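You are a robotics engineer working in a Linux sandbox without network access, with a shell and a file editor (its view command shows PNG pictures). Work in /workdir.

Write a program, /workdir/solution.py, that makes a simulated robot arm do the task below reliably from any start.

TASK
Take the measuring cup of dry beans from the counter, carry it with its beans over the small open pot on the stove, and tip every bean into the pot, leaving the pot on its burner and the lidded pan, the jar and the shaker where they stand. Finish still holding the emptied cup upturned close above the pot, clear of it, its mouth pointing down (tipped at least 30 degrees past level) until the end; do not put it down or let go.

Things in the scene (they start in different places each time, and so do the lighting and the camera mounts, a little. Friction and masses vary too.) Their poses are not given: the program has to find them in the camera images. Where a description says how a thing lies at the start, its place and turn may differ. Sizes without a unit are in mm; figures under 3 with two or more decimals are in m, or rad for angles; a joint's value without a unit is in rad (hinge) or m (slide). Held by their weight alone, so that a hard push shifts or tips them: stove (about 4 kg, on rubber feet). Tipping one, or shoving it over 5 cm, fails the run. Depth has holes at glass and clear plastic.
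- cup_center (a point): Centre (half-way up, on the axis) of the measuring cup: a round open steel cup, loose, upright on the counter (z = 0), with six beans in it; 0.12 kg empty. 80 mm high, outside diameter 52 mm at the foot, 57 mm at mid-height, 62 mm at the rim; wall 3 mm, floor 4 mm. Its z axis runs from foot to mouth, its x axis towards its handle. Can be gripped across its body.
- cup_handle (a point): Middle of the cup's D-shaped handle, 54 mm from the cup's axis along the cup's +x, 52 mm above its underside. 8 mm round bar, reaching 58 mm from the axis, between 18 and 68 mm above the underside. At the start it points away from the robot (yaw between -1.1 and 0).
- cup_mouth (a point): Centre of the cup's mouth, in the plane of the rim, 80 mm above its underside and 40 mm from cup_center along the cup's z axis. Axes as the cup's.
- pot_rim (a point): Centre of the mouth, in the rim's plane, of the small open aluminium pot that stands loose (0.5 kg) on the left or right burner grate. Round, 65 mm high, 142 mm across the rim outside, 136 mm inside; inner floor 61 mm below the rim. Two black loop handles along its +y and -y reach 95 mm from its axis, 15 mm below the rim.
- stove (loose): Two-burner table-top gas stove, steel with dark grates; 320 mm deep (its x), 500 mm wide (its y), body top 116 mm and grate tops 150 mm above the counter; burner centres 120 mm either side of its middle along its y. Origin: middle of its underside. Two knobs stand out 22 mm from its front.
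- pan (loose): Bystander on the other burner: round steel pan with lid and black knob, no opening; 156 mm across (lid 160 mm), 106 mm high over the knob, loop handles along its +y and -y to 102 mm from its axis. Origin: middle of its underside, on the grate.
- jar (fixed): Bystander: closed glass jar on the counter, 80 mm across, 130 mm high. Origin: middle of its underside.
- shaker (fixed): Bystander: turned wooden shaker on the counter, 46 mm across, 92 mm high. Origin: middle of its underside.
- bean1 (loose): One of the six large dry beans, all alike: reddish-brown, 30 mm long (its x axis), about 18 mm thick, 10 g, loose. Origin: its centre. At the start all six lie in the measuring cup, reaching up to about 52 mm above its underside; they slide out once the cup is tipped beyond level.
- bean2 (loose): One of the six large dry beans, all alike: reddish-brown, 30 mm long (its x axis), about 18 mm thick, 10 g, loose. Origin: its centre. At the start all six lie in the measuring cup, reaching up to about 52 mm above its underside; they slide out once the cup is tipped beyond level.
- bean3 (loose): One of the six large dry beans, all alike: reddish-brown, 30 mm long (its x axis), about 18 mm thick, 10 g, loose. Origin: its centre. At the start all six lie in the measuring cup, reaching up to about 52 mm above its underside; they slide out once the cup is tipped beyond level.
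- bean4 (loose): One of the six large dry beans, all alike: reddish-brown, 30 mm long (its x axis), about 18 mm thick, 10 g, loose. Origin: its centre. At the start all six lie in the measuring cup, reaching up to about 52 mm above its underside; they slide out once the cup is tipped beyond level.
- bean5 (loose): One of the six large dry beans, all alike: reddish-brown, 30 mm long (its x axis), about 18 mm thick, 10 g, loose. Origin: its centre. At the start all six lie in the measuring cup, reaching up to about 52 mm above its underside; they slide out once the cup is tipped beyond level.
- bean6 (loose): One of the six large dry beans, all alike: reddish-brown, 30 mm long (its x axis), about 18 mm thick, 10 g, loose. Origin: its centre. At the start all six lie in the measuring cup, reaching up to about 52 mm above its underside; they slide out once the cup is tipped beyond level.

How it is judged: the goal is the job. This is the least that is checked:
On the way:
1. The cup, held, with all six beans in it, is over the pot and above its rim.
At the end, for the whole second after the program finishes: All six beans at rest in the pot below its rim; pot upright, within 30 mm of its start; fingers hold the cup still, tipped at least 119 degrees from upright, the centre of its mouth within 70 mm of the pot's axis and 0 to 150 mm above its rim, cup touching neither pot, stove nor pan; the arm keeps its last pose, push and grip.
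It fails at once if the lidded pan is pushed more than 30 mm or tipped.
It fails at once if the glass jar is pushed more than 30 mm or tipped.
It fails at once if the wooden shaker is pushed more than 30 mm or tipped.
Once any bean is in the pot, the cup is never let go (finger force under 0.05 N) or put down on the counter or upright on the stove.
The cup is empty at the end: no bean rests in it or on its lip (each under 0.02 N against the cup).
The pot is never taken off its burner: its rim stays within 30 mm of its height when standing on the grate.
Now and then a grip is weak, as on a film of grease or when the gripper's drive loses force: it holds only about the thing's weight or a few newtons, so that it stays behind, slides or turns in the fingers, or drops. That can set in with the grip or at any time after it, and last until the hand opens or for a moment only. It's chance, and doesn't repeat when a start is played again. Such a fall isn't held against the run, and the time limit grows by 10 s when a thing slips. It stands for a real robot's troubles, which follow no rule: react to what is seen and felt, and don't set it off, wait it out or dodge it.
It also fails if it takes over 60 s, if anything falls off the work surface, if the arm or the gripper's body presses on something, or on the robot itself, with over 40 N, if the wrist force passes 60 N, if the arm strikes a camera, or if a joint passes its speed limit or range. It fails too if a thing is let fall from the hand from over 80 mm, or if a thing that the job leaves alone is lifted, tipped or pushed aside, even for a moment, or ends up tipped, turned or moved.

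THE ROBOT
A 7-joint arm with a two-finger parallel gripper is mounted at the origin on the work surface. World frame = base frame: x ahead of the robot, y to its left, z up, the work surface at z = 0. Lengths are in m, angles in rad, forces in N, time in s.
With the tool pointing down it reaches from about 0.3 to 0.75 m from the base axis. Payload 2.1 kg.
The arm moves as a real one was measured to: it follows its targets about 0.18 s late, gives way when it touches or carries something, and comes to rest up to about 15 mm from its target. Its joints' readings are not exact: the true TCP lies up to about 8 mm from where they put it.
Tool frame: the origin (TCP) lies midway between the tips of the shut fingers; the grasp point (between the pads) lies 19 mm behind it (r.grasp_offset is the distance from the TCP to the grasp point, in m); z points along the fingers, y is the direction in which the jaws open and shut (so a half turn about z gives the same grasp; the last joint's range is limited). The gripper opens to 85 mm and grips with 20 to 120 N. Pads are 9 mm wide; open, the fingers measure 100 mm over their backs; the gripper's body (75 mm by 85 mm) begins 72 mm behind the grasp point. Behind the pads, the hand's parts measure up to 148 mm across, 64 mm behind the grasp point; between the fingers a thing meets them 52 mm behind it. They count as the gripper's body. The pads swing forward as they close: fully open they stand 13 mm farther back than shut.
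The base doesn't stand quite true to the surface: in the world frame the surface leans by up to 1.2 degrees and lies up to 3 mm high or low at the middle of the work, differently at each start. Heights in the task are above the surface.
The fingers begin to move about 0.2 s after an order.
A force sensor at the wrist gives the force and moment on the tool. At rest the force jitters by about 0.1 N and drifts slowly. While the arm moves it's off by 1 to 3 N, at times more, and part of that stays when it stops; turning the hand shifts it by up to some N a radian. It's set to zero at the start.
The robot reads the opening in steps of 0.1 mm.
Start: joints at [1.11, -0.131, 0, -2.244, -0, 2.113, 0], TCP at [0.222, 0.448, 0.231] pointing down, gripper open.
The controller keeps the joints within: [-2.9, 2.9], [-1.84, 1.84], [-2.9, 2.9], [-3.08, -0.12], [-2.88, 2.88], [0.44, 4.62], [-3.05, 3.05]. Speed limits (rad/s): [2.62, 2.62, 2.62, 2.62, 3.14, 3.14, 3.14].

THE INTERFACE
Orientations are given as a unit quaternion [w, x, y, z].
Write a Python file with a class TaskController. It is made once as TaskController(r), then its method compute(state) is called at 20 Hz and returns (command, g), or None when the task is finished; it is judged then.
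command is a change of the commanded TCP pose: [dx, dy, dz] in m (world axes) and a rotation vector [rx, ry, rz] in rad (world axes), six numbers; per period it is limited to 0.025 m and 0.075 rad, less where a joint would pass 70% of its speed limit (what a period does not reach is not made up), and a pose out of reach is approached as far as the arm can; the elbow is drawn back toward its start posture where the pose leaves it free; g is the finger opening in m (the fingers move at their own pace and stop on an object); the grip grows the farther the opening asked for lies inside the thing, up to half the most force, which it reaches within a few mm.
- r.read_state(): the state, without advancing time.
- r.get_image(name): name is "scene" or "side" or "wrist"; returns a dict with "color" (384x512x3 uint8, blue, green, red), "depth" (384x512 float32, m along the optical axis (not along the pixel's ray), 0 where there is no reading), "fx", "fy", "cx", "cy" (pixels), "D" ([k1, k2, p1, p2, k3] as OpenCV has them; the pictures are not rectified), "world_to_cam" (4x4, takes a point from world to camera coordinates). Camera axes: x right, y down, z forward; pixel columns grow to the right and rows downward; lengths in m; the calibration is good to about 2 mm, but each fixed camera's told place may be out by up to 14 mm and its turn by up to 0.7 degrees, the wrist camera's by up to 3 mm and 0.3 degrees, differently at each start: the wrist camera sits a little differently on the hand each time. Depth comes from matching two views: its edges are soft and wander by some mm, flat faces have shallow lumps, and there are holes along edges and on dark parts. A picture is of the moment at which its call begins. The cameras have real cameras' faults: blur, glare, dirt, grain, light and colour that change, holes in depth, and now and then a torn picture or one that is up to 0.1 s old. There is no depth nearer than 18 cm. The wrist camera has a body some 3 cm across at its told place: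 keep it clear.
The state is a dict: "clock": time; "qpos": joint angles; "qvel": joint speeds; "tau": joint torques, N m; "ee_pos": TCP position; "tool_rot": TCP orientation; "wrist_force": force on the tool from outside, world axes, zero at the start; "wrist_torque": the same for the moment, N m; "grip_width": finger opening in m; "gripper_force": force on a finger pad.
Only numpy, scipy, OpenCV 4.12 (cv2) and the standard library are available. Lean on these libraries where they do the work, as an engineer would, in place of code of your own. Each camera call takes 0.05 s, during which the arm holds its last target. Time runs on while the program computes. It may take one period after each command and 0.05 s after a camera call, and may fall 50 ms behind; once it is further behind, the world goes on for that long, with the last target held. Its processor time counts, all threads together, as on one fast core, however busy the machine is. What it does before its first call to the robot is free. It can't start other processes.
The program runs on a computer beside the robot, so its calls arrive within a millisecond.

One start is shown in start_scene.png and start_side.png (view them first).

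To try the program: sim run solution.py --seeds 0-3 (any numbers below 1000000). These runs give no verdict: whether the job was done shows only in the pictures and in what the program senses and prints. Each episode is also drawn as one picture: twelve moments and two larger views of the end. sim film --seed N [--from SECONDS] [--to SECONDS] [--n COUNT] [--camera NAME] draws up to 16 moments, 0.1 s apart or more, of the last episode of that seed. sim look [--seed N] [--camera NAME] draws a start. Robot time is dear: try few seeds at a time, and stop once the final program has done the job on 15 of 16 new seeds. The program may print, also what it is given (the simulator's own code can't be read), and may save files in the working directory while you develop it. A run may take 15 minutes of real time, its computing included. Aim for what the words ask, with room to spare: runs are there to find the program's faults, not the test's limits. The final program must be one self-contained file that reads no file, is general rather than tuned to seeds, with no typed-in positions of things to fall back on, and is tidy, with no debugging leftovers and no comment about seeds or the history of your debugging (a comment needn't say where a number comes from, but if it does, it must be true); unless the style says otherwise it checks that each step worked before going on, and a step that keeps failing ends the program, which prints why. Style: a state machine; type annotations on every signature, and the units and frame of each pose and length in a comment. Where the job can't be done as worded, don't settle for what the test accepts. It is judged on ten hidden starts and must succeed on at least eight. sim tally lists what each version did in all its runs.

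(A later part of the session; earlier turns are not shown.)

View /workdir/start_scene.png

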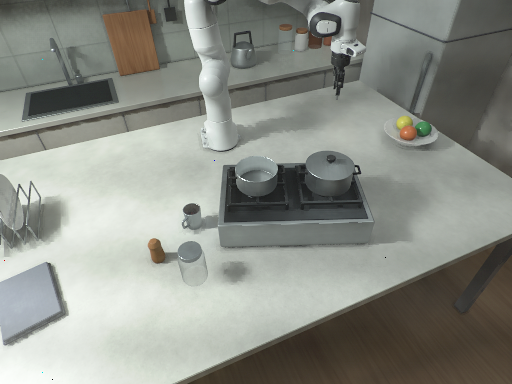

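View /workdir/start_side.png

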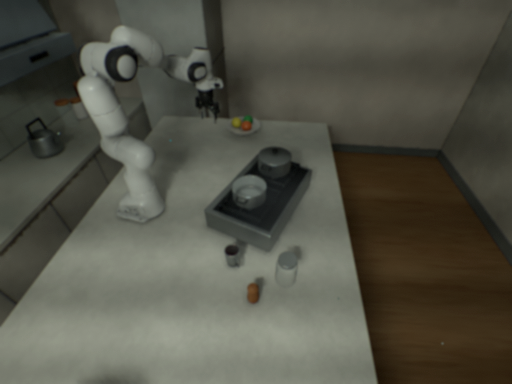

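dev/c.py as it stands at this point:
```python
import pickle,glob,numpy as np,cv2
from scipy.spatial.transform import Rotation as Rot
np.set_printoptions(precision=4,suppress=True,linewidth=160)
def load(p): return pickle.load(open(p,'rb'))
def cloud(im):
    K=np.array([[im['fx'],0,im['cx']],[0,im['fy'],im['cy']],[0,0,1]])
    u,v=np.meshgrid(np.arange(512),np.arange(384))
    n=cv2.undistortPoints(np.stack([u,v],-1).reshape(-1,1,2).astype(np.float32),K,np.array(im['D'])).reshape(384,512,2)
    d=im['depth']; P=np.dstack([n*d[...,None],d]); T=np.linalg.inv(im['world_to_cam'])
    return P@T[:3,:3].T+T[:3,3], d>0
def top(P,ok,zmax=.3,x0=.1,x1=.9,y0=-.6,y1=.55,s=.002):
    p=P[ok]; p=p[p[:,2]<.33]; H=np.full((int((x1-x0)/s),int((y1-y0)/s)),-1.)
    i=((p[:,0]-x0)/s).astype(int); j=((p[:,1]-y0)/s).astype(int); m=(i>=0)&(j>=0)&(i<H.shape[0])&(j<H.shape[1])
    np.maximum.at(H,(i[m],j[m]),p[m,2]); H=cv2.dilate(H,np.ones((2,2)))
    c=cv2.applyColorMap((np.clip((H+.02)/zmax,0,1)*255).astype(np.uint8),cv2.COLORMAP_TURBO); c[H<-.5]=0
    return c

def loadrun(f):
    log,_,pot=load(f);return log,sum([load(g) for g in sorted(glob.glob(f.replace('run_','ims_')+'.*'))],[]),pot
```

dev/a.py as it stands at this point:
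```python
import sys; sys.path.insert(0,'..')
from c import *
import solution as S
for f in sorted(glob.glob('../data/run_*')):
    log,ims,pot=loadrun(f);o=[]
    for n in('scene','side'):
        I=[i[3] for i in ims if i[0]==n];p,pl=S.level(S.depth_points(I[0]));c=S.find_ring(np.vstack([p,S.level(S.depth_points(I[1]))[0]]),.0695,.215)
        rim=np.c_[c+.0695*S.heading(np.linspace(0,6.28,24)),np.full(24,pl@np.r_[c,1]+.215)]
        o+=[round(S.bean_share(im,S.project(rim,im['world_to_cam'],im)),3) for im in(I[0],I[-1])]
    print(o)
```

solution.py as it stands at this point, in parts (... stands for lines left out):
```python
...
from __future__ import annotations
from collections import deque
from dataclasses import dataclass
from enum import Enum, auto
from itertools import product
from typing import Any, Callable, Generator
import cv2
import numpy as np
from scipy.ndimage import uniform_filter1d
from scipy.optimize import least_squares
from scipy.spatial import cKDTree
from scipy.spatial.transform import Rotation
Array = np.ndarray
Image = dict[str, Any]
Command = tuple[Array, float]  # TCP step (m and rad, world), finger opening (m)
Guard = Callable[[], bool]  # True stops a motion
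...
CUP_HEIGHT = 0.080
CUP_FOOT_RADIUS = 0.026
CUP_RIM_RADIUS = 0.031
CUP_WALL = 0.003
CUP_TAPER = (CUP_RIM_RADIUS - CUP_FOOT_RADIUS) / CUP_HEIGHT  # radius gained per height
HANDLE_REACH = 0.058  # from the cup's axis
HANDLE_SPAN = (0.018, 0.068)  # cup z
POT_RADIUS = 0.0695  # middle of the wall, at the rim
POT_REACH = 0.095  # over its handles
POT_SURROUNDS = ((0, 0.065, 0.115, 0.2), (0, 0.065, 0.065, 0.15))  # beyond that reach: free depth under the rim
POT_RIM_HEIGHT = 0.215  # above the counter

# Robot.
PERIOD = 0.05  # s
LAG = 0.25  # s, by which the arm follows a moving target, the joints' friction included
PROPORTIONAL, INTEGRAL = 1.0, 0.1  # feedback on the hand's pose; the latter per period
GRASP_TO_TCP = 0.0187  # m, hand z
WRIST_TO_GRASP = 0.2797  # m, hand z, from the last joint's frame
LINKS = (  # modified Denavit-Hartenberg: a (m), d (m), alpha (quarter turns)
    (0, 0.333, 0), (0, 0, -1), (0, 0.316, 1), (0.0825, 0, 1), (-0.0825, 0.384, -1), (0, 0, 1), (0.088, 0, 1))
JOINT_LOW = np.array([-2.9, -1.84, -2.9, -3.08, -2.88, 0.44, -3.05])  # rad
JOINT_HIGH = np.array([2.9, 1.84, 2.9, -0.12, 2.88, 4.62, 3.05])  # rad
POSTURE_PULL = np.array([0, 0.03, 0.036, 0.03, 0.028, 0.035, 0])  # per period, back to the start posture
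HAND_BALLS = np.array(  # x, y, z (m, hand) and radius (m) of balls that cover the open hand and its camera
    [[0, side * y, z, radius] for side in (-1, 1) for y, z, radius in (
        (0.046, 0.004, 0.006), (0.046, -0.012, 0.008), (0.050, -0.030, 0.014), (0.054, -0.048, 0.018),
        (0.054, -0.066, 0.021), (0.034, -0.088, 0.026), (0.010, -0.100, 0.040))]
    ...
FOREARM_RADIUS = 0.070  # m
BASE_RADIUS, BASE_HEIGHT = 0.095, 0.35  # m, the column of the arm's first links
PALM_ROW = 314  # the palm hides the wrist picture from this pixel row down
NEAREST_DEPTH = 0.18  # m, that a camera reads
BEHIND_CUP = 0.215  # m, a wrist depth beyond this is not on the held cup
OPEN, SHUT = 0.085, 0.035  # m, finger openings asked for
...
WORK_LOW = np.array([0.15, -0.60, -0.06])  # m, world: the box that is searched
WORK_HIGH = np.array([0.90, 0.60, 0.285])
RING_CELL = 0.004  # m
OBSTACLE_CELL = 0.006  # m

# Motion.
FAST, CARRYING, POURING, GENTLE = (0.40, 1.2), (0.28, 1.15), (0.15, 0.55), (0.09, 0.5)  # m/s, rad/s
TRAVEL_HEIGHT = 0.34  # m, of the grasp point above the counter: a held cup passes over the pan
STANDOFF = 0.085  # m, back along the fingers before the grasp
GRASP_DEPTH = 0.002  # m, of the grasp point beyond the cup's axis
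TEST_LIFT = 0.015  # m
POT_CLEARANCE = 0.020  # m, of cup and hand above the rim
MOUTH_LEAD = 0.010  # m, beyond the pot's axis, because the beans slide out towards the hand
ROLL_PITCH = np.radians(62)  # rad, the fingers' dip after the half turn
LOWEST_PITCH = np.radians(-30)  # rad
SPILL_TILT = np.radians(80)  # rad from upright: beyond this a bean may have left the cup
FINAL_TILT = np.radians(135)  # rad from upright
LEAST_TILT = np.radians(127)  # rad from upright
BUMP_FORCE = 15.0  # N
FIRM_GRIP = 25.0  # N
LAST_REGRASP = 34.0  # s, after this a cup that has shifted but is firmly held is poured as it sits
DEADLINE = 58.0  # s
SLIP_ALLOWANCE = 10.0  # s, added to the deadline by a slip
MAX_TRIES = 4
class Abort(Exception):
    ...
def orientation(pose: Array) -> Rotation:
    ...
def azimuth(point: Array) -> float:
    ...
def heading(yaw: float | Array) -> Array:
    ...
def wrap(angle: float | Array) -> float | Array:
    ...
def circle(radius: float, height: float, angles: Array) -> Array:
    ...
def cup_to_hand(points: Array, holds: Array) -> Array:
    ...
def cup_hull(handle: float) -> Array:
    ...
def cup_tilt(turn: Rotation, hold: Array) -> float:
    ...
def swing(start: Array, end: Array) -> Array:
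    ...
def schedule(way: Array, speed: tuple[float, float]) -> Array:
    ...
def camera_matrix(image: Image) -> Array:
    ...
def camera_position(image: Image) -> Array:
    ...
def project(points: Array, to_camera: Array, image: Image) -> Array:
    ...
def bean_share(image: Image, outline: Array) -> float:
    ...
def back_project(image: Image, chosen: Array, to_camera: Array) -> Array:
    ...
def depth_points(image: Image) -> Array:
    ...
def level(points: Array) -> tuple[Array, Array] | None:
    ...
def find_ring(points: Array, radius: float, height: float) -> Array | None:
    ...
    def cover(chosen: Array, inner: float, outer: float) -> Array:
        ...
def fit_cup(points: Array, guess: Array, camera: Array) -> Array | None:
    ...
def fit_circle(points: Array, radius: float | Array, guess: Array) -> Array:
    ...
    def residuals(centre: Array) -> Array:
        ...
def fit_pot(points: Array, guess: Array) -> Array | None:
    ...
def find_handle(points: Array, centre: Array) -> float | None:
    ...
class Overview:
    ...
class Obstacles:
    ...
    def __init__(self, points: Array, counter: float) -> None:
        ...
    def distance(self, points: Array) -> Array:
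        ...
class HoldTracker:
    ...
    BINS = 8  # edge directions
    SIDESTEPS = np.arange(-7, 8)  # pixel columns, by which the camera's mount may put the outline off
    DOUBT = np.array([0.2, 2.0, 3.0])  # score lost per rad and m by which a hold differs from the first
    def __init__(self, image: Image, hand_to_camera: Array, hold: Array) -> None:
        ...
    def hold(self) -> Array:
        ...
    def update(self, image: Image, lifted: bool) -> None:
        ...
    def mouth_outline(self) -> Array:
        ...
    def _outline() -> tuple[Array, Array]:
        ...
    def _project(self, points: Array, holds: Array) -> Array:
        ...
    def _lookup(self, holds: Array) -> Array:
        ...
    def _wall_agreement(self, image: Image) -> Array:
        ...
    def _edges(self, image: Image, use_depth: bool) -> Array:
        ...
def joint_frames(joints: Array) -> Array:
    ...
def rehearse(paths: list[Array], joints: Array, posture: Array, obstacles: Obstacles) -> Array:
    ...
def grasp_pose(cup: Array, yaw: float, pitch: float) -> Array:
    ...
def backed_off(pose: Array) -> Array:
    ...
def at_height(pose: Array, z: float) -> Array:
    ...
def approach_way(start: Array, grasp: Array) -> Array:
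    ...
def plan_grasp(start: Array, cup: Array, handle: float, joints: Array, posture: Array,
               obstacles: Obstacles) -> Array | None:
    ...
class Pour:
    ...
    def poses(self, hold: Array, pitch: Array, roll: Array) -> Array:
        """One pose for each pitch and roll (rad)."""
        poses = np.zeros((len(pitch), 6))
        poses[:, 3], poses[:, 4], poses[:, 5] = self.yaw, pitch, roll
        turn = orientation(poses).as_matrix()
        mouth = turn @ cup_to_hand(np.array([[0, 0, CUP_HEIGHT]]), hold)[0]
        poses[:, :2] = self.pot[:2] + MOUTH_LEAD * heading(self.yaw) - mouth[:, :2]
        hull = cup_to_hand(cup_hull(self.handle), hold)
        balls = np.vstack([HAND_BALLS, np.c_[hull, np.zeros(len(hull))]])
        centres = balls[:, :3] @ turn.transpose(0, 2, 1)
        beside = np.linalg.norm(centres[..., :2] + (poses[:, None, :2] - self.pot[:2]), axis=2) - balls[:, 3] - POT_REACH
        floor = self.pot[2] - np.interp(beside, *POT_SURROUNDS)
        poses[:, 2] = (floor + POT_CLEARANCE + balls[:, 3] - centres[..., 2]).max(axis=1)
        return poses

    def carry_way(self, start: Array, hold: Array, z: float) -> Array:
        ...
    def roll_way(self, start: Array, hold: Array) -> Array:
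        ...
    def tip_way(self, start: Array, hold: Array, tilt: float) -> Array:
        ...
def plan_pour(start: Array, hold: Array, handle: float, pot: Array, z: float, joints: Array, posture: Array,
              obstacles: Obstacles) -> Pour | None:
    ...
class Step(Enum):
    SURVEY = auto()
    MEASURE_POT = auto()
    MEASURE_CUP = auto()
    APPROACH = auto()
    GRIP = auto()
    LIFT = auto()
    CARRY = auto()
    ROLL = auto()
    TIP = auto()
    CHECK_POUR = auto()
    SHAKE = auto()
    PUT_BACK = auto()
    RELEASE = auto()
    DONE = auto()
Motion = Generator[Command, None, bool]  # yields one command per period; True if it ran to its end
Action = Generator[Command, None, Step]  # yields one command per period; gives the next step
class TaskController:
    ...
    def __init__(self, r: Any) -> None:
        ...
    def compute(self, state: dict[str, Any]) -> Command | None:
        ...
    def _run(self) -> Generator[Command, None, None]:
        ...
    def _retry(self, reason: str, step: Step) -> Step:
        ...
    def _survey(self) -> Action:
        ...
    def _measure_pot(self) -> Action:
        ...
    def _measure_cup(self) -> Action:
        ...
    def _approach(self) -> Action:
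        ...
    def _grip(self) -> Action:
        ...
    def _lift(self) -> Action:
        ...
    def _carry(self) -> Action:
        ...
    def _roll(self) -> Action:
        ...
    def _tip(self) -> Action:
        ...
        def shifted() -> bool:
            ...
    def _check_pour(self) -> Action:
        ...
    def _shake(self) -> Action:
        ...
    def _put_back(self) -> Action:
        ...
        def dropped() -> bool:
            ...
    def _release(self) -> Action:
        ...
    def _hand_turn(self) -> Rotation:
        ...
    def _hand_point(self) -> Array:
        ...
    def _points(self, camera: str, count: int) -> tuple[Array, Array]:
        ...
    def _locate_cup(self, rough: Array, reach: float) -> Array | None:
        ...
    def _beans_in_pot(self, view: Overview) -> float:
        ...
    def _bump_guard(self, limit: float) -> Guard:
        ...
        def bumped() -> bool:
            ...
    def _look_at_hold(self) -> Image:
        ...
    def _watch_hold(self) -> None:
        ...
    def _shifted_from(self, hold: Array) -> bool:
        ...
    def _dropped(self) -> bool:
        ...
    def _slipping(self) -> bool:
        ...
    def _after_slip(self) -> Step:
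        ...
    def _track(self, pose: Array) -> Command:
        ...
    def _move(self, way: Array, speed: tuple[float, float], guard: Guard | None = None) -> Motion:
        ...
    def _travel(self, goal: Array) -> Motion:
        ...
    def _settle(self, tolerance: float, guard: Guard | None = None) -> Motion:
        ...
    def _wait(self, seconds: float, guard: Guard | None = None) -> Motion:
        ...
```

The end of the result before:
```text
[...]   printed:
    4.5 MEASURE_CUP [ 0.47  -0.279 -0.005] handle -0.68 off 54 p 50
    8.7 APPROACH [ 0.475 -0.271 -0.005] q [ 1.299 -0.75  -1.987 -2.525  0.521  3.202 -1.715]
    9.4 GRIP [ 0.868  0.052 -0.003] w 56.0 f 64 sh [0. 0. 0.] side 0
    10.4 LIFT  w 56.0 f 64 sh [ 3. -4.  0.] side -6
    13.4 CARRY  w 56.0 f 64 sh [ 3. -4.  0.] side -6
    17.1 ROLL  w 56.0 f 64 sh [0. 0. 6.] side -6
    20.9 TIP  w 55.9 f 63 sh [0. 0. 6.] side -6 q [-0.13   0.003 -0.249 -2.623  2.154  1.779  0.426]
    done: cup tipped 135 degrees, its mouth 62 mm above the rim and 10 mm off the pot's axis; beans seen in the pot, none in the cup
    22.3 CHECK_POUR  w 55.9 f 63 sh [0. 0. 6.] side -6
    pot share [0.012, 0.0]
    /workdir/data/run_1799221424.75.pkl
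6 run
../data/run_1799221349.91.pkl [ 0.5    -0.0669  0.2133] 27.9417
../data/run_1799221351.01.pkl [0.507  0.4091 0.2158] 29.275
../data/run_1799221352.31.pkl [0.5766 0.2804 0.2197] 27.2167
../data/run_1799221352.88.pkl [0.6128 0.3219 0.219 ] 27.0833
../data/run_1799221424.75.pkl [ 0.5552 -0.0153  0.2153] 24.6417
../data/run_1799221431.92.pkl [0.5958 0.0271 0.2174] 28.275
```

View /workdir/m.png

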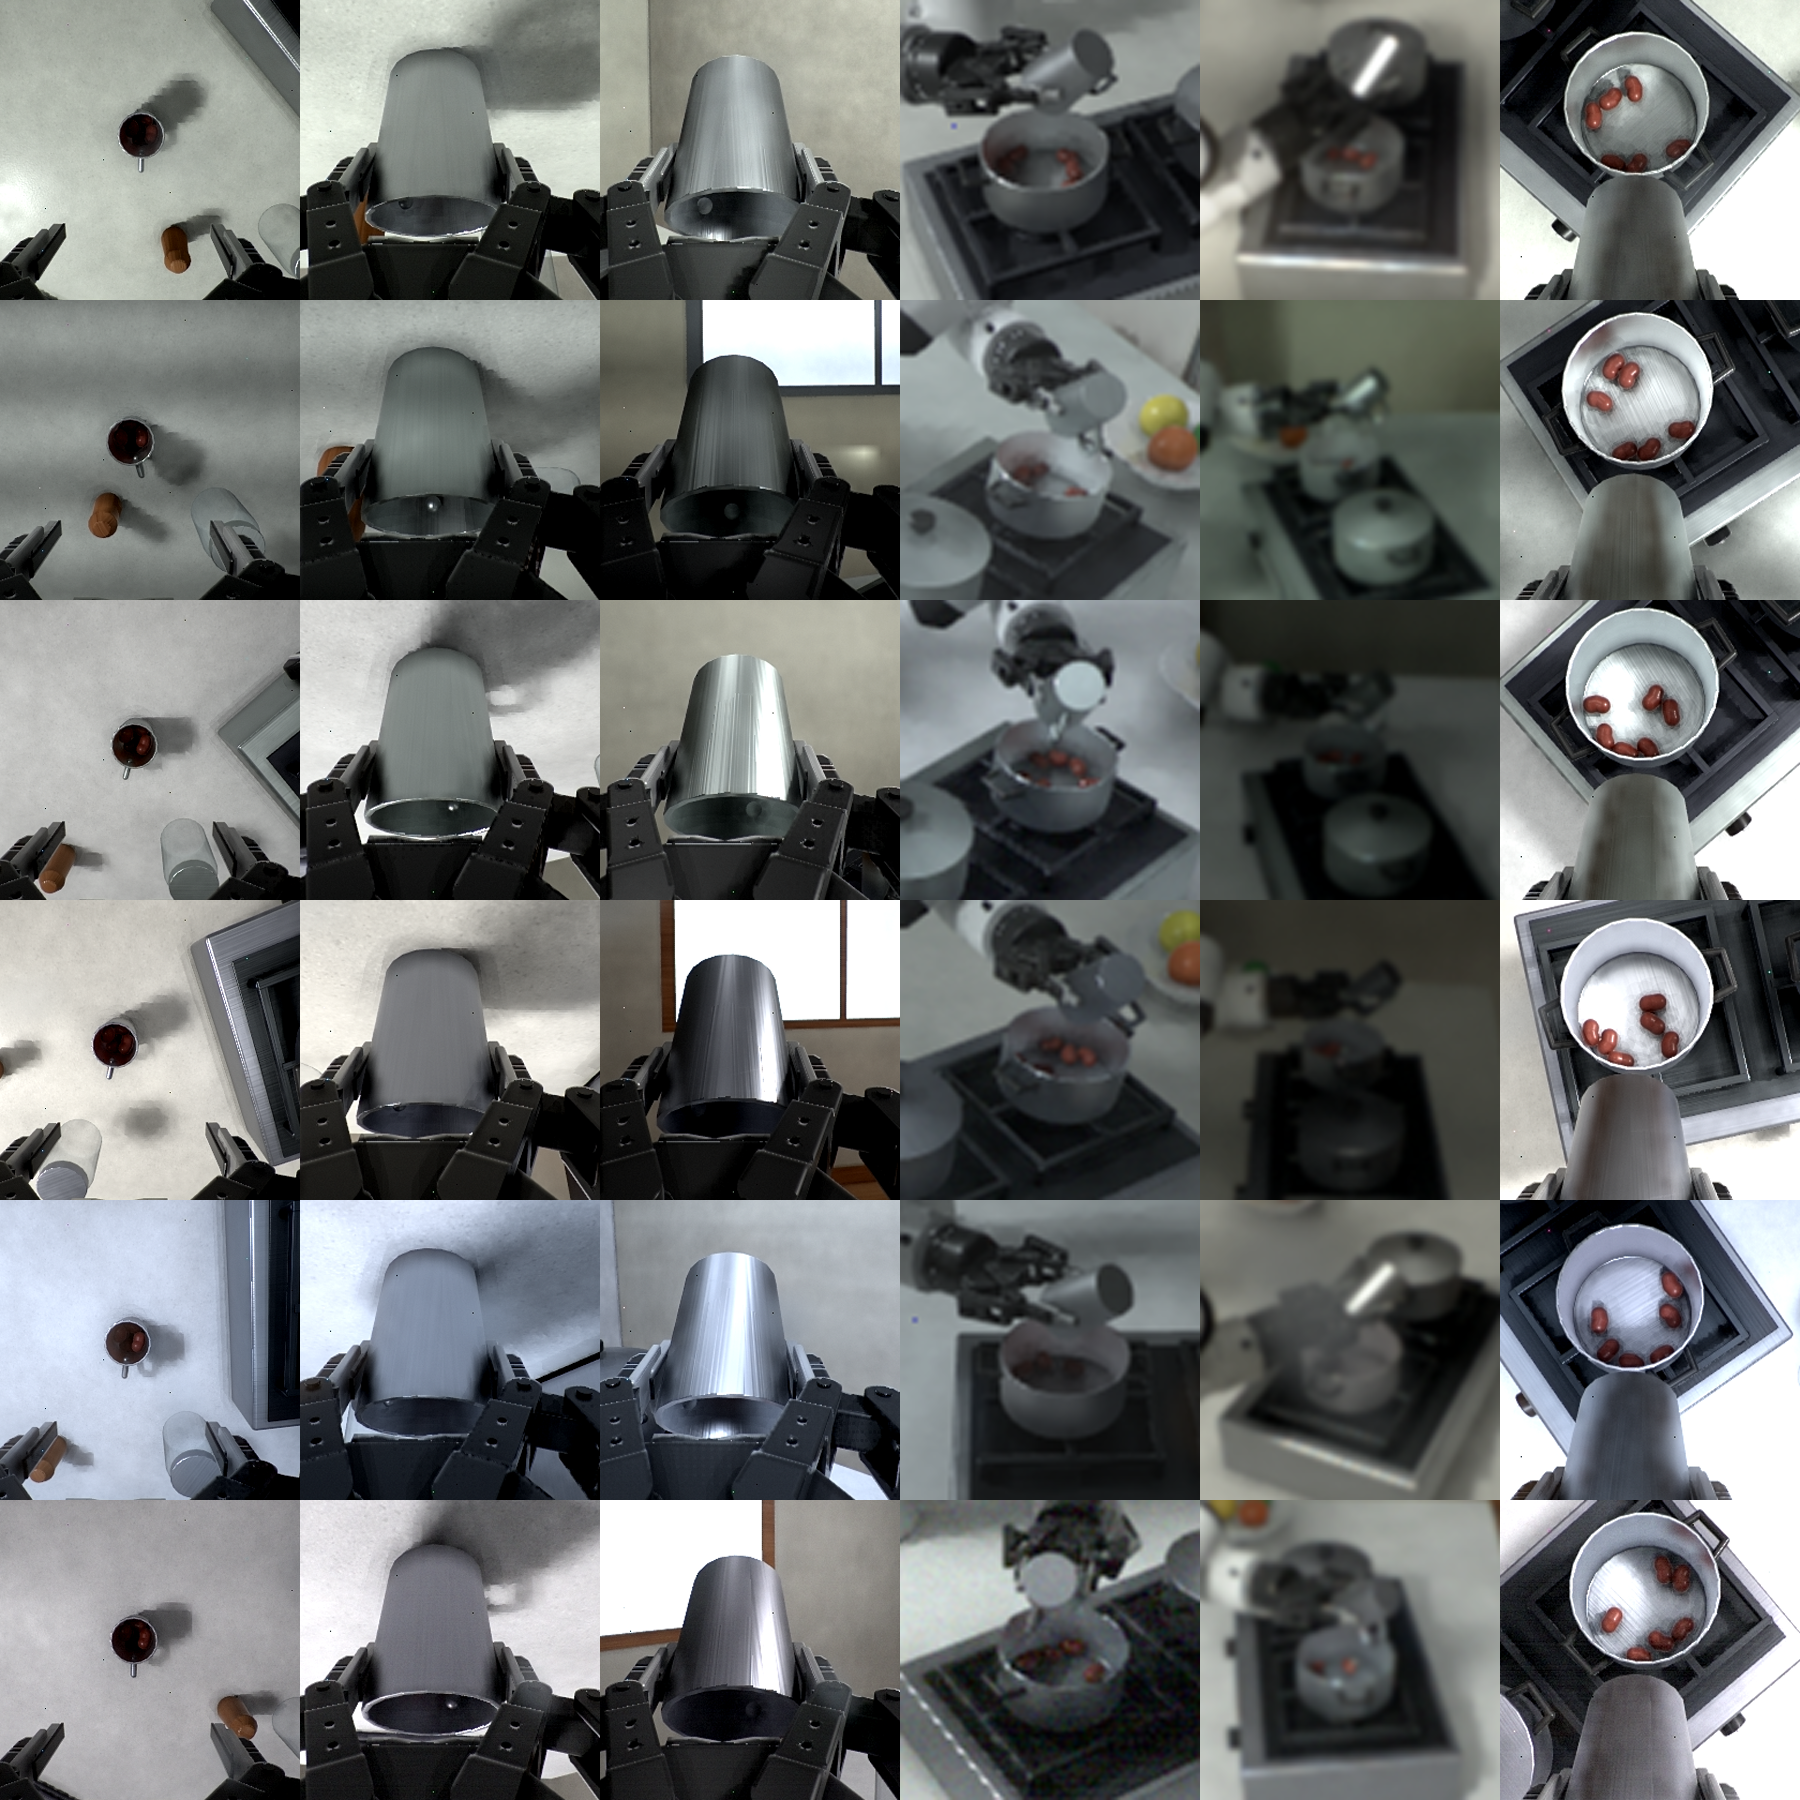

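```bash
cd /workdir; python3 - <<'E'
s=open('solution.py').read()
def rep(a,b):
    global s
    assert s.count(a)==1,(a,s.count(a)); s=s.replace(a,b)
rep("POT_SURROUNDS = ((0, 0.065, 0.115, 0.2), (0, 0.065, 0.065, 0.15))  # beyond that reach: free depth under the rim\n",
"""POT_SURROUNDS = (  # distances from the pot's axis, and the free depth under the rim there: handles, grate, counter
    (0.072, 0.078, POT_REACH, 0.115, 0.21, 0.26), (0, 0.010, 0.010, 0.065, 0.065, 0.15))
""")
rep("""        beside = np.linalg.norm(centres[..., :2] + (poses[:, None, :2] - self.pot[:2]), axis=2) - balls[:, 3] - POT_REACH
        floor = self.pot[2] - np.interp(beside, *POT_SURROUNDS)
        poses[:, 2] = (floor + POT_CLEARANCE + balls[:, 3] - centres[..., 2]).max(axis=1)
""","""        from_axis = np.linalg.norm(centres[..., :2] + (poses[:, None, :2] - self.pot[:2]), axis=2)
        inward, downward = heading(np.linspace(0, np.pi / 2, 6)).T[..., None, None] * (balls[:, 3] + POT_CLEARANCE)
        floor = self.pot[2] - np.interp(from_axis - inward, *POT_SURROUNDS)
        poses[:, 2] = (floor + downward - centres[..., 2]).max(axis=(0, 2))
""")
rep("POT_CLEARANCE = 0.020  # m, of cup and hand above the rim","POT_CLEARANCE = 0.022  # m, of cup and hand from pot and grate")
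rep("LOWEST_PITCH = np.radians(-30)","LOWEST_PITCH = np.radians(-28)")
open('solution.py','w').write(s)
E
cd dev; cat > a.py <<'E'
import sys; sys.path.insert(0,'..')
from c import *
import solution as S
for p,hd in((50,0),(50,.9),(58,0),(60,.3),(70,0),(72,3.1),(80,0)):
    h=np.array([np.radians(p),.052,0]);po=S.Pour(np.zeros(3),0,np.pi,hd);w=po.tip_way(np.array([0,0,0,0,S.ROLL_PITCH,np.pi]),h,S.FINAL_TILT)[1:]
    R=S.orientation(w);m=w[:,:3]+R.apply(S.cup_to_hand(np.array([[0,0,.08]]),h)[0]);print(p,hd,np.degrees(S.cup_tilt(R[-1],h)).round(),(m[:,2]*1e3).round())
E
python3 a.py; OMP_NUM_THREADS=1 python3 mc.py 2 150 > mc.txt; grep -c . mc.txt; grep NO mc.txt; grep -E "p 7[0-9] " mc.txt; cd ..; awk 'length>120{print FILENAME":"NR}' solution.py; sed -n '/^class Step/,$p' solution.py
```

```text
50 0 135.0 [98. 94. 89. 83. 79. 77. 74. 71. 68. 64. 59. 54.]
50 0.9 135.0 [85. 80. 73. 66. 64. 62. 60. 57. 55. 51. 47. 51.]
58 0 135.0 [103.  99.  94.  89.  82.  78.  76.  73.  69.  65.  60.  66.]
60 0.3 135.0 [103. 100.  96.  90.  84.  79.  76.  73.  70.  65.  60.  71.]
70 0 135.0 [106. 104. 101.  96.  90.  82.  78.  75.  71.  66.  83. 112.]
72 3.1 135.0 [ 96.  90.  82.  72.  59.  53.  53.  52.  57.  70.  89. 120.]
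80 0 128.0 [106. 106. 105. 101.  97.  90.  82.  78.  75.  78.  97. 127.]
150
cup r0.49 gap 0.112 off -18 d -30 p 70 m 0.36 cl 0.028 q5 -1.0 t 0.08 0.10 | pot r0.55 side 1 d -50 m 0.43 T 9.7 [0.088 0.087 0.081 0.131]
class Step(Enum):
    SURVEY = auto()
    MEASURE_POT = auto()
    MEASURE_CUP = auto()
    APPROACH = auto()
    GRIP = auto()
    LIFT = auto()
    CARRY = auto()
    ROLL = auto()
    TIP = auto()
    CHECK_POUR = auto()
    SHAKE = auto()
    PUT_BACK = auto()
    RELEASE = auto()
    DONE = auto()


Motion = Generator[Command, None, bool]  # yields one command per period; True if it ran to its end
Action = Generator[Command, None, Step]  # yields one command per period; gives the next step


class TaskController:
    """Each step is a method of the same name that acts, checks the result and names the next step."""

    def __init__(self, r: Any) -> None:
        self.robot = r
        self.state: dict[str, Any] = r.read_state()
        self.posture = np.array(self.state["qpos"])  # rad, the start posture
        turn = self._hand_turn()
        self.pose = np.r_[self._hand_point(), azimuth(turn.apply([1, 0, 0])), np.pi / 2, 0]  # the pose wanted now
        self.asked = (np.array(self.state["ee_pos"]), turn)  # TCP (m, world) and rotation last asked for
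        self.history: deque[tuple[float, Array]] = deque([(-1.0, self.pose)], maxlen=12)  # time (s), pose
        self.error = np.zeros(6)  # of the TCP in the last period (m and rad, world)
        self.opening = OPEN  # m
        self.deadline = DEADLINE  # s
        self.failures: dict[str, int] = {}

        self.overviews: list[Overview] = []
        self.pot: Array | None = None  # centre of the rim (m, world), by the wrist camera
        self.cup = np.zeros(3)  # middle of the standing cup's underside (m, world)
        self.handle = 0.0  # heading of its handle (rad, world)
        self.grasp = np.zeros(6)  # pose
        self.first_width = 0.0  # m, finger opening on the cup just gripped
        self.tracker: HoldTracker | None = None
        self.last_look = 0.0  # s
        self.trail: list[Array] = []  # poses since the grip
        self.pour: Pour | None = None
        self.tilt_goal = FINAL_TILT  # rad
        self.pouring = False  # set once a bean may have left the cup
        self.program = self._run()

    def compute(self, state: dict[str, Any]) -> Command | None:
        """The command for this period, or None at the end."""
        self.state = state
        try:
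            if state["clock"] > self.deadline:
                raise Abort("out of time")
            return next(self.program, None)
        except Abort as reason:
            print(f"stopped: {reason}")
            return None

    def _run(self) -> Generator[Command, None, None]:
        step = Step.SURVEY
        while step is not Step.DONE:
            step = yield from getattr(self, f"_{step.name.lower()}")()

    def _retry(self, reason: str, step: Step) -> Step:
        """Count a failure and go on with step, unless it has happened too often."""
        self.failures[reason] = self.failures.get(reason, 0) + 1
        if self.failures[reason] >= MAX_TRIES:
            raise Abort(f"{reason}, {MAX_TRIES} times")
        print(f"{self.state['clock']:.1f} s: {reason}; going to {step.name}")
        return step

    # ------------------------------------------------------------ steps

    def _survey(self) -> Action:
        """Find cup and pot with the fixed cameras."""
        yield self._track(self.pose)
        self.overviews = []
        for name in ("scene", "side"):
            points = self._points(name, 2)[0]
            from_hand = points - self.state["ee_pos"]
            levelled = level(points[(np.hypot(*from_hand[:, :2].T) > 0.15) | (from_hand[:, 2] < -0.04)])
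            if levelled is None:
                continue
            points = levelled[0][levelled[0][:, 2] > 0.02]
            cup = find_ring(points, CUP_RIM_RADIUS - CUP_WALL / 2, CUP_HEIGHT)
            pot = find_ring(points, POT_RADIUS, POT_RIM_HEIGHT)
            if cup is not None and pot is not None:
                self.overviews.append(Overview(name, points, cup, pot, levelled[1] @ np.r_[pot, 1] + POT_RIM_HEIGHT))
        if not self.overviews:
            return self._retry("no upright cup and open pot in view", Step.SURVEY)
        first = self.overviews[0]  # the other camera counts only if it agrees
        self.overviews = [view for view in self.overviews
                          if max(np.hypot(*(view.cup - first.cup)), np.hypot(*(view.pot - first.pot))) < 0.05]
        return Step.MEASURE_POT if self.pot is None else Step.MEASURE_CUP

    def _measure_pot(self) -> Action:
        """Measure the pot's rim with the wrist camera."""
        rough = np.r_[np.mean([view.pot for view in self.overviews], axis=0), POT_RIM_HEIGHT]
        yield from self._travel(np.r_[rough[:2], TRAVEL_HEIGHT + 0.02, azimuth(rough), np.radians(75), 0])
        self.pot = fit_pot(self._points("wrist", 2)[0], rough)
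        if self.pot is None or abs(self.pot[2] - POT_RIM_HEIGHT) > 0.025:
            self.pot = None
            return self._retry("the wrist camera did not find the pot", Step.SURVEY)
        return Step.MEASURE_CUP

    def _measure_cup(self) -> Action:
        """Measure the cup, its handle and its surroundings from above, and choose the grasp."""
        rough = np.mean([view.cup for view in self.overviews], axis=0)
        yaw = azimuth(rough)
        yield from self._travel(np.r_[rough + 0.01 * heading(yaw), TRAVEL_HEIGHT - 0.03, yaw, np.radians(85), 0])
        points = self._locate_cup(rough, 0.05)
        handle = None if points is None else find_handle(points, self.cup[:2])
        if handle is None:
            return self._retry("the wrist camera did not find the cup and its handle", Step.SURVEY)
        self.handle = handle
        others = [points[(np.hypot(*(points[:, :2] - self.cup[:2]).T) > HANDLE_REACH + 0.012)
                         | (points[:, 2] > CUP_HEIGHT + 0.01)]]
        for view in self.overviews:  # their depth is too smeared to trust close round the cup
            far = np.hypot(*(view.points[:, :2] - view.cup).T) > 0.15
            others.append(view.points[far] + np.r_[self.cup[:2] - view.cup, 0])
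        grasp = plan_grasp(self.pose, self.cup, handle, self.state["qpos"], self.posture,
                           Obstacles(np.vstack(others), self.cup[2]))
        if grasp is None:
            return self._retry("no grasp is clear and within reach", Step.SURVEY)
        self.grasp = grasp
        return Step.APPROACH

    def _approach(self) -> Action:
        """Measure the cup once more from close by and slide the fingers round it."""
        if not (yield from self._move(approach_way(self.pose, self.grasp), FAST, self._bump_guard(BUMP_FORCE))):
            return self._retry("bumped into something near the cup", Step.RELEASE)
        yield from self._settle(0.003)
        if self._locate_cup(self.cup[:2], 0.025) is None:
            return self._retry("lost sight of the cup", Step.RELEASE)
        self.grasp = grasp_pose(self.cup, *self.grasp[3:5])
        way = np.array([self.pose, backed_off(self.grasp), self.grasp])
        if not (yield from self._move(way, GENTLE, self._bump_guard(BUMP_FORCE / 2))):
            return self._retry("bumped into something near the cup", Step.RELEASE)
        if not (yield from self._settle(0.002)) and np.linalg.norm(self._hand_point() - self.grasp[:3]) > 0.006:
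            return self._retry("did not reach the grasp", Step.RELEASE)
        return Step.GRIP

    def _grip(self) -> Action:
        """Close the fingers and note how the cup sits in them."""
        self.opening = SHUT
        yield from self._wait(0.7)
        self.first_width = self.state["grip_width"]
        if not 0.048 < self.first_width < 0.068 or self.state["gripper_force"] < FIRM_GRIP:
            return self._retry("no firm grip on the cup's body", Step.RELEASE)
        point, turn = self._hand_point(), self._hand_turn()
        hold = np.array([np.arcsin(-turn.apply([0, 0, 1])[2]), point[2] - self.cup[2],
                         (self.cup - point)[:2] @ heading(self.grasp[3])])
        hand_to_world = np.eye(4)
        hand_to_world[:3, :3], hand_to_world[:3, 3] = turn.as_matrix(), point
        image = self.robot.get_image("wrist")
        self.tracker = HoldTracker(image, image["world_to_cam"] @ hand_to_world, hold)
        self.trail = [self.pose]
        return Step.LIFT

    def _lift(self) -> Action:
        """Lift a little and see that the cup came along."""
        way = np.array([self.pose, at_height(self.pose, self.pose[2] + TEST_LIFT)])
        if (yield from self._move(way, GENTLE, self._slipping)) and (yield from self._wait(0.15, self._slipping)):
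            self._look_at_hold()
            self._look_at_hold()
        return self._after_slip() if self._slipping() else Step.CARRY

    def _carry(self) -> Action:
        """Choose the pour and carry the cup upright to above the pot."""
        others = np.vstack([view.points[(np.hypot(*(view.points[:, :2] - view.pot).T) > POT_REACH + 0.02)
                                        & (view.points[:, 2] > CUP_HEIGHT + 0.02)
                                        & (np.hypot(*(view.points[:, :2] - view.cup).T) > 0.15)]
                            + np.r_[self.pot[:2] - view.pot, 0] for view in self.overviews])
        counter = self.pot[2] - POT_RIM_HEIGHT
        z = max(counter, self.cup[2]) + TRAVEL_HEIGHT
        self.pour = plan_pour(self.pose, self.tracker.hold, self.handle - self.grasp[3], self.pot, z,
                              self.state["qpos"], self.posture, Obstacles(others, counter))
        if self.pour is None:
            return self._retry("no pour is clear and within reach", Step.PUT_BACK)
        if not (yield from self._move(self.pour.carry_way(self.pose, self.tracker.hold, z), CARRYING, self._slipping)):
            return self._after_slip()
        return Step.ROLL

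    def _roll(self) -> Action:
        """Roll the hand half a turn over the pot."""
        if not (yield from self._move(self.pour.roll_way(self.pose, self.tracker.hold), CARRYING, self._slipping)):
            return self._after_slip()
        if not (yield from self._settle(0.008, self._slipping)):
            return self._after_slip() if self._slipping() else self._retry("did not reach the pot", Step.PUT_BACK)
        return Step.TIP

    def _tip(self) -> Action:
        """Swing the hand level so that the beans slide out; start afresh whenever the cup shifts."""
        hold = self.tracker.hold

        def shifted() -> bool:
            self.pouring |= cup_tilt(self._hand_turn(), self.tracker.hold) > SPILL_TILT
            return self._slipping() or self._shifted_from(hold)

        way = self.pour.tip_way(self.pose, hold, self.tilt_goal)
        if (yield from self._move(way, POURING, shifted)) and (yield from self._wait(0.7, shifted)):
            return Step.CHECK_POUR
        return self._after_slip() if self._slipping() else Step.TIP

    def _check_pour(self) -> Action:
        """See that the cup is still held, upturned over the pot, and empty."""
        hold = self.tracker.hold
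        for _ in range(round(2.5 / PERIOD)):  # the elbow goes on drifting for a while after a motion
            if self._slipping() or np.abs(self.state["qvel"]).max() < 0.04:
                break
            yield self._track(self.pose)
        for _ in range(round(0.4 / PERIOD)):
            yield np.zeros(6), self.opening
        in_cup = min(bean_share(self._look_at_hold(), self.tracker.mouth_outline()) for _ in range(2))
        in_pot = max(self._beans_in_pot(view) for view in self.overviews)
        if self._slipping():
            return self._after_slip()
        if self._shifted_from(hold):
            return Step.TIP
        if in_cup > 0.04 or in_pot < 0.008:
            return self._retry("beans seen in the cup, or none in the pot", Step.SHAKE)
        turn, hold = self._hand_turn(), self.tracker.hold
        tilt = cup_tilt(turn, hold)
        mouth = self._hand_point() + turn.apply(cup_to_hand(np.array([[0, 0, CUP_HEIGHT]]), hold)[0]) - self.pot
        if tilt < LEAST_TILT or np.hypot(*mouth[:2]) > 0.04 or not 0.02 < mouth[2] < 0.14:
            return self._retry("the cup is not upturned close above the pot", Step.TIP)
        print(f"done: cup tipped {np.degrees(tilt):.0f} degrees, its mouth {mouth[2] * 1e3:.0f} mm above the rim "
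              f"and {np.hypot(*mouth[:2]) * 1e3:.0f} mm off the pot's axis; beans seen in the pot, none in the cup")
        return Step.DONE

    def _shake(self) -> Action:
        """Jog the cup up and down, and have it tipped further."""
        low, high = self.pose, at_height(self.pose, self.pose[2] + 0.012)
        for pose in 3 * (3 * [high] + 3 * [low]):
            yield self._track(pose)
        self.tilt_goal = FINAL_TILT + 0.15
        return Step.TIP

    def _put_back(self) -> Action:
        """Retrace the way and stand the cup where it stood."""
        def dropped() -> bool:
            self._watch_hold()
            return self._dropped()

        hover = self.grasp[2] + 0.04  # m, world: room for a cup that has slid down in the fingers
        way = [self.pose] + [pose for pose in self.trail[::-1] if pose[2] > hover]
        if len(way) > 1:
            yield from self._move(np.array(way + [at_height(self.grasp, hover)]), CARRYING, dropped)
        if not self._dropped():
            hull = cup_to_hand(cup_hull(self.handle - self.grasp[3]), self.tracker.hold)
            z = self.cup[2] - orientation(self.grasp).apply(hull)[:, 2].min()
            down = at_height(self.grasp, max(z - 0.002, self.grasp[2] - 0.002))
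            landed = self._bump_guard(BUMP_FORCE / 2)
            if (yield from self._move(np.array([self.pose, down]), GENTLE, landed)):
                yield from self._wait(0.3, landed)
        return Step.RELEASE

    def _release(self) -> Action:
        """Open the hand and draw it back and up, out of the fixed cameras' way."""
        self.opening = OPEN
        yield from self._wait(0.55)
        way = [self.pose]
        if self.pose[2] < self.cup[2] + CUP_HEIGHT + 0.03:
            way.append(backed_off(self.pose))
        way.append(at_height(way[-1], max(way[-1][2], TRAVEL_HEIGHT)))
        yield from self._move(np.array(way), CARRYING)
        yield from self._wait(LAG)
        return Step.SURVEY

    # ------------------------------------------------------------ sensing

    def _hand_turn(self) -> Rotation:
        """Measured hand-to-world rotation."""
        return Rotation.from_quat(np.roll(self.state["tool_rot"], -1))

    def _hand_point(self) -> Array:
        """Measured grasp point (m, world)."""
        return self.state["ee_pos"] - self._hand_turn().apply([0, 0, GRASP_TO_TCP])

    def _points(self, camera: str, count: int) -> tuple[Array, Array]:
        """The points (m, world) of count pictures, and the camera's position (m, world)."""
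        images = [self.robot.get_image(camera) for _ in range(count)]
        return np.vstack([depth_points(image) for image in images]), camera_position(images[-1])

    def _locate_cup(self, rough: Array, reach: float) -> Array | None:
        """Update self.cup by the wrist camera, within reach (m) of x, y rough; gives the levelled points."""
        points, camera = self._points("wrist", 2)
        levelled = level(points)
        if levelled is None:
            return None
        points, plane = levelled[0][levelled[0][:, 2] > 0.012], levelled[1]
        near = points[np.hypot(*(points[:, :2] - rough).T) < reach + CUP_RIM_RADIUS]
        ring = find_ring(near, CUP_RIM_RADIUS - CUP_WALL / 2, CUP_HEIGHT)
        centre = fit_cup(near, rough if ring is None else ring, camera)
        if centre is None:
            return None
        self.cup = np.r_[centre, plane @ np.r_[centre, 1]]
        return points

    def _beans_in_pot(self, view: Overview) -> float:
        """Share of the pot's mouth that has the beans' colour, for one fixed camera."""
        image = self.robot.get_image(view.camera)
        rim = np.c_[view.pot + POT_RADIUS * heading(np.linspace(0, 2 * np.pi, 24)), np.full(24, view.rim_z)]
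        return bean_share(image, project(rim, image["world_to_cam"], image))

    def _bump_guard(self, limit: float) -> Guard:
        """A guard that trips when the wrist force has changed by limit (N) from what it is now."""
        before = np.array(self.state["wrist_force"])

        def bumped() -> bool:
            return bool(np.linalg.norm(self.state["wrist_force"] - before) > limit)

        return bumped

    def _look_at_hold(self) -> Image:
        """Take a wrist picture and update the hold from it."""
        image = self.robot.get_image("wrist")
        self.tracker.update(image, lifted=self._hand_point()[2] > self.grasp[2] + 0.05)
        self.last_look = self.state["clock"]
        return image

    def _watch_hold(self) -> None:
        """Update the hold a few times a second."""
        if self.state["clock"] - self.last_look > 0.32:
            self._look_at_hold()

    def _shifted_from(self, hold: Array) -> bool:
        """Whether poses made for hold no longer suit the present one."""
        change = self.tracker.hold - hold
        return bool(abs(change[0]) > np.radians(5) or np.hypot(*change[1:]) > 0.009)

    def _dropped(self) -> bool:
        """Whether the fingers have closed on nothing."""
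        return bool(self.state["grip_width"] < SHUT + 0.005)

    def _slipping(self) -> bool:
        """Whether the cup is gone, or the grip has given way while there is still a way back."""
        if self._dropped():
            return True
        self._watch_hold()
        if self.pouring:
            return False
        turned, slid, _ = self.tracker.hold - self.tracker.first  # rad, m
        widened = self.state["grip_width"] - self.first_width  # m, grows as the tapered cup slides down
        shifted = abs(turned) > np.radians(14) or slid > 0.009 or not -0.005 < widened < 0.0015
        return bool(self.state["gripper_force"] < FIRM_GRIP or (shifted and self.state["clock"] < LAST_REGRASP))

    def _after_slip(self) -> Step:
        """The step that follows a slip."""
        if self.pouring:
            raise Abort("the cup fell while pouring")
        self.deadline = DEADLINE + SLIP_ALLOWANCE
        return self._retry("the cup slipped", Step.RELEASE if self._dropped() else Step.PUT_BACK)

    # ------------------------------------------------------------ moving

    def _track(self, pose: Array) -> Command:
        """The command that goes on to pose, with feedback against the arm's sag and friction."""
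        now = self.state["clock"]
        times, poses = zip(*self.history)
        due = np.array([np.interp(now - LAG, times, column) for column in np.transpose(poses)])
        due_turn, turn = orientation(due), orientation(pose)
        error = np.r_[due[:3] + due_turn.apply([0, 0, GRASP_TO_TCP]) - self.state["ee_pos"],
                      (due_turn * self._hand_turn().inv()).as_rotvec()]
        tcp = pose[:3] + turn.apply([0, 0, GRASP_TO_TCP])
        step = np.r_[tcp - self.asked[0], (turn * self.asked[1].inv()).as_rotvec()]
        step += PROPORTIONAL * (error - self.error) + INTEGRAL * error
        self.pose, self.asked, self.error = pose, (tcp, turn), error
        self.history.append((now, pose))
        return step, self.opening

    def _move(self, way: Array, speed: tuple[float, float], guard: Guard | None = None) -> Motion:
        """Follow the poses way, which begin with the present one."""
        for pose in schedule(way, speed):
            if guard is not None and guard():
                return False
            self.trail.append(pose)
            yield self._track(pose)
        return True

    def _travel(self, goal: Array) -> Motion:
        """Take the empty hand over everything to the pose goal and let it come to rest."""
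        z = max(self.pose[2], goal[2], TRAVEL_HEIGHT)
        way = np.vstack([self.pose, swing(at_height(self.pose, z), at_height(goal, z)), goal])
        if not (yield from self._move(way, FAST, self._bump_guard(BUMP_FORCE))):
            raise Abort("bumped into something while travelling")
        return (yield from self._settle(0.01))

    def _settle(self, tolerance: float, guard: Guard | None = None) -> Motion:
        """Wait, for 1.5 s at most, until the grasp point rests within tolerance (m) of the pose."""
        for _ in range(round(1.5 / PERIOD)):
            if guard is not None and guard():
                return False
            before = self._hand_point()
            yield self._track(self.pose)
            point = self._hand_point()
            askew = (orientation(self.pose) * self._hand_turn().inv()).magnitude()
            if (np.linalg.norm(point - self.pose[:3]) < tolerance and askew < 8 * tolerance
                    and np.linalg.norm(point - before) < 0.012 * PERIOD):
                return True
        return False

    def _wait(self, seconds: float, guard: Guard | None = None) -> Motion:
        """Stay at the present pose."""
        for _ in range(round(seconds / PERIOD)):
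            if guard is not None and guard():
                return False
            yield self._track(self.pose)
        return True
```

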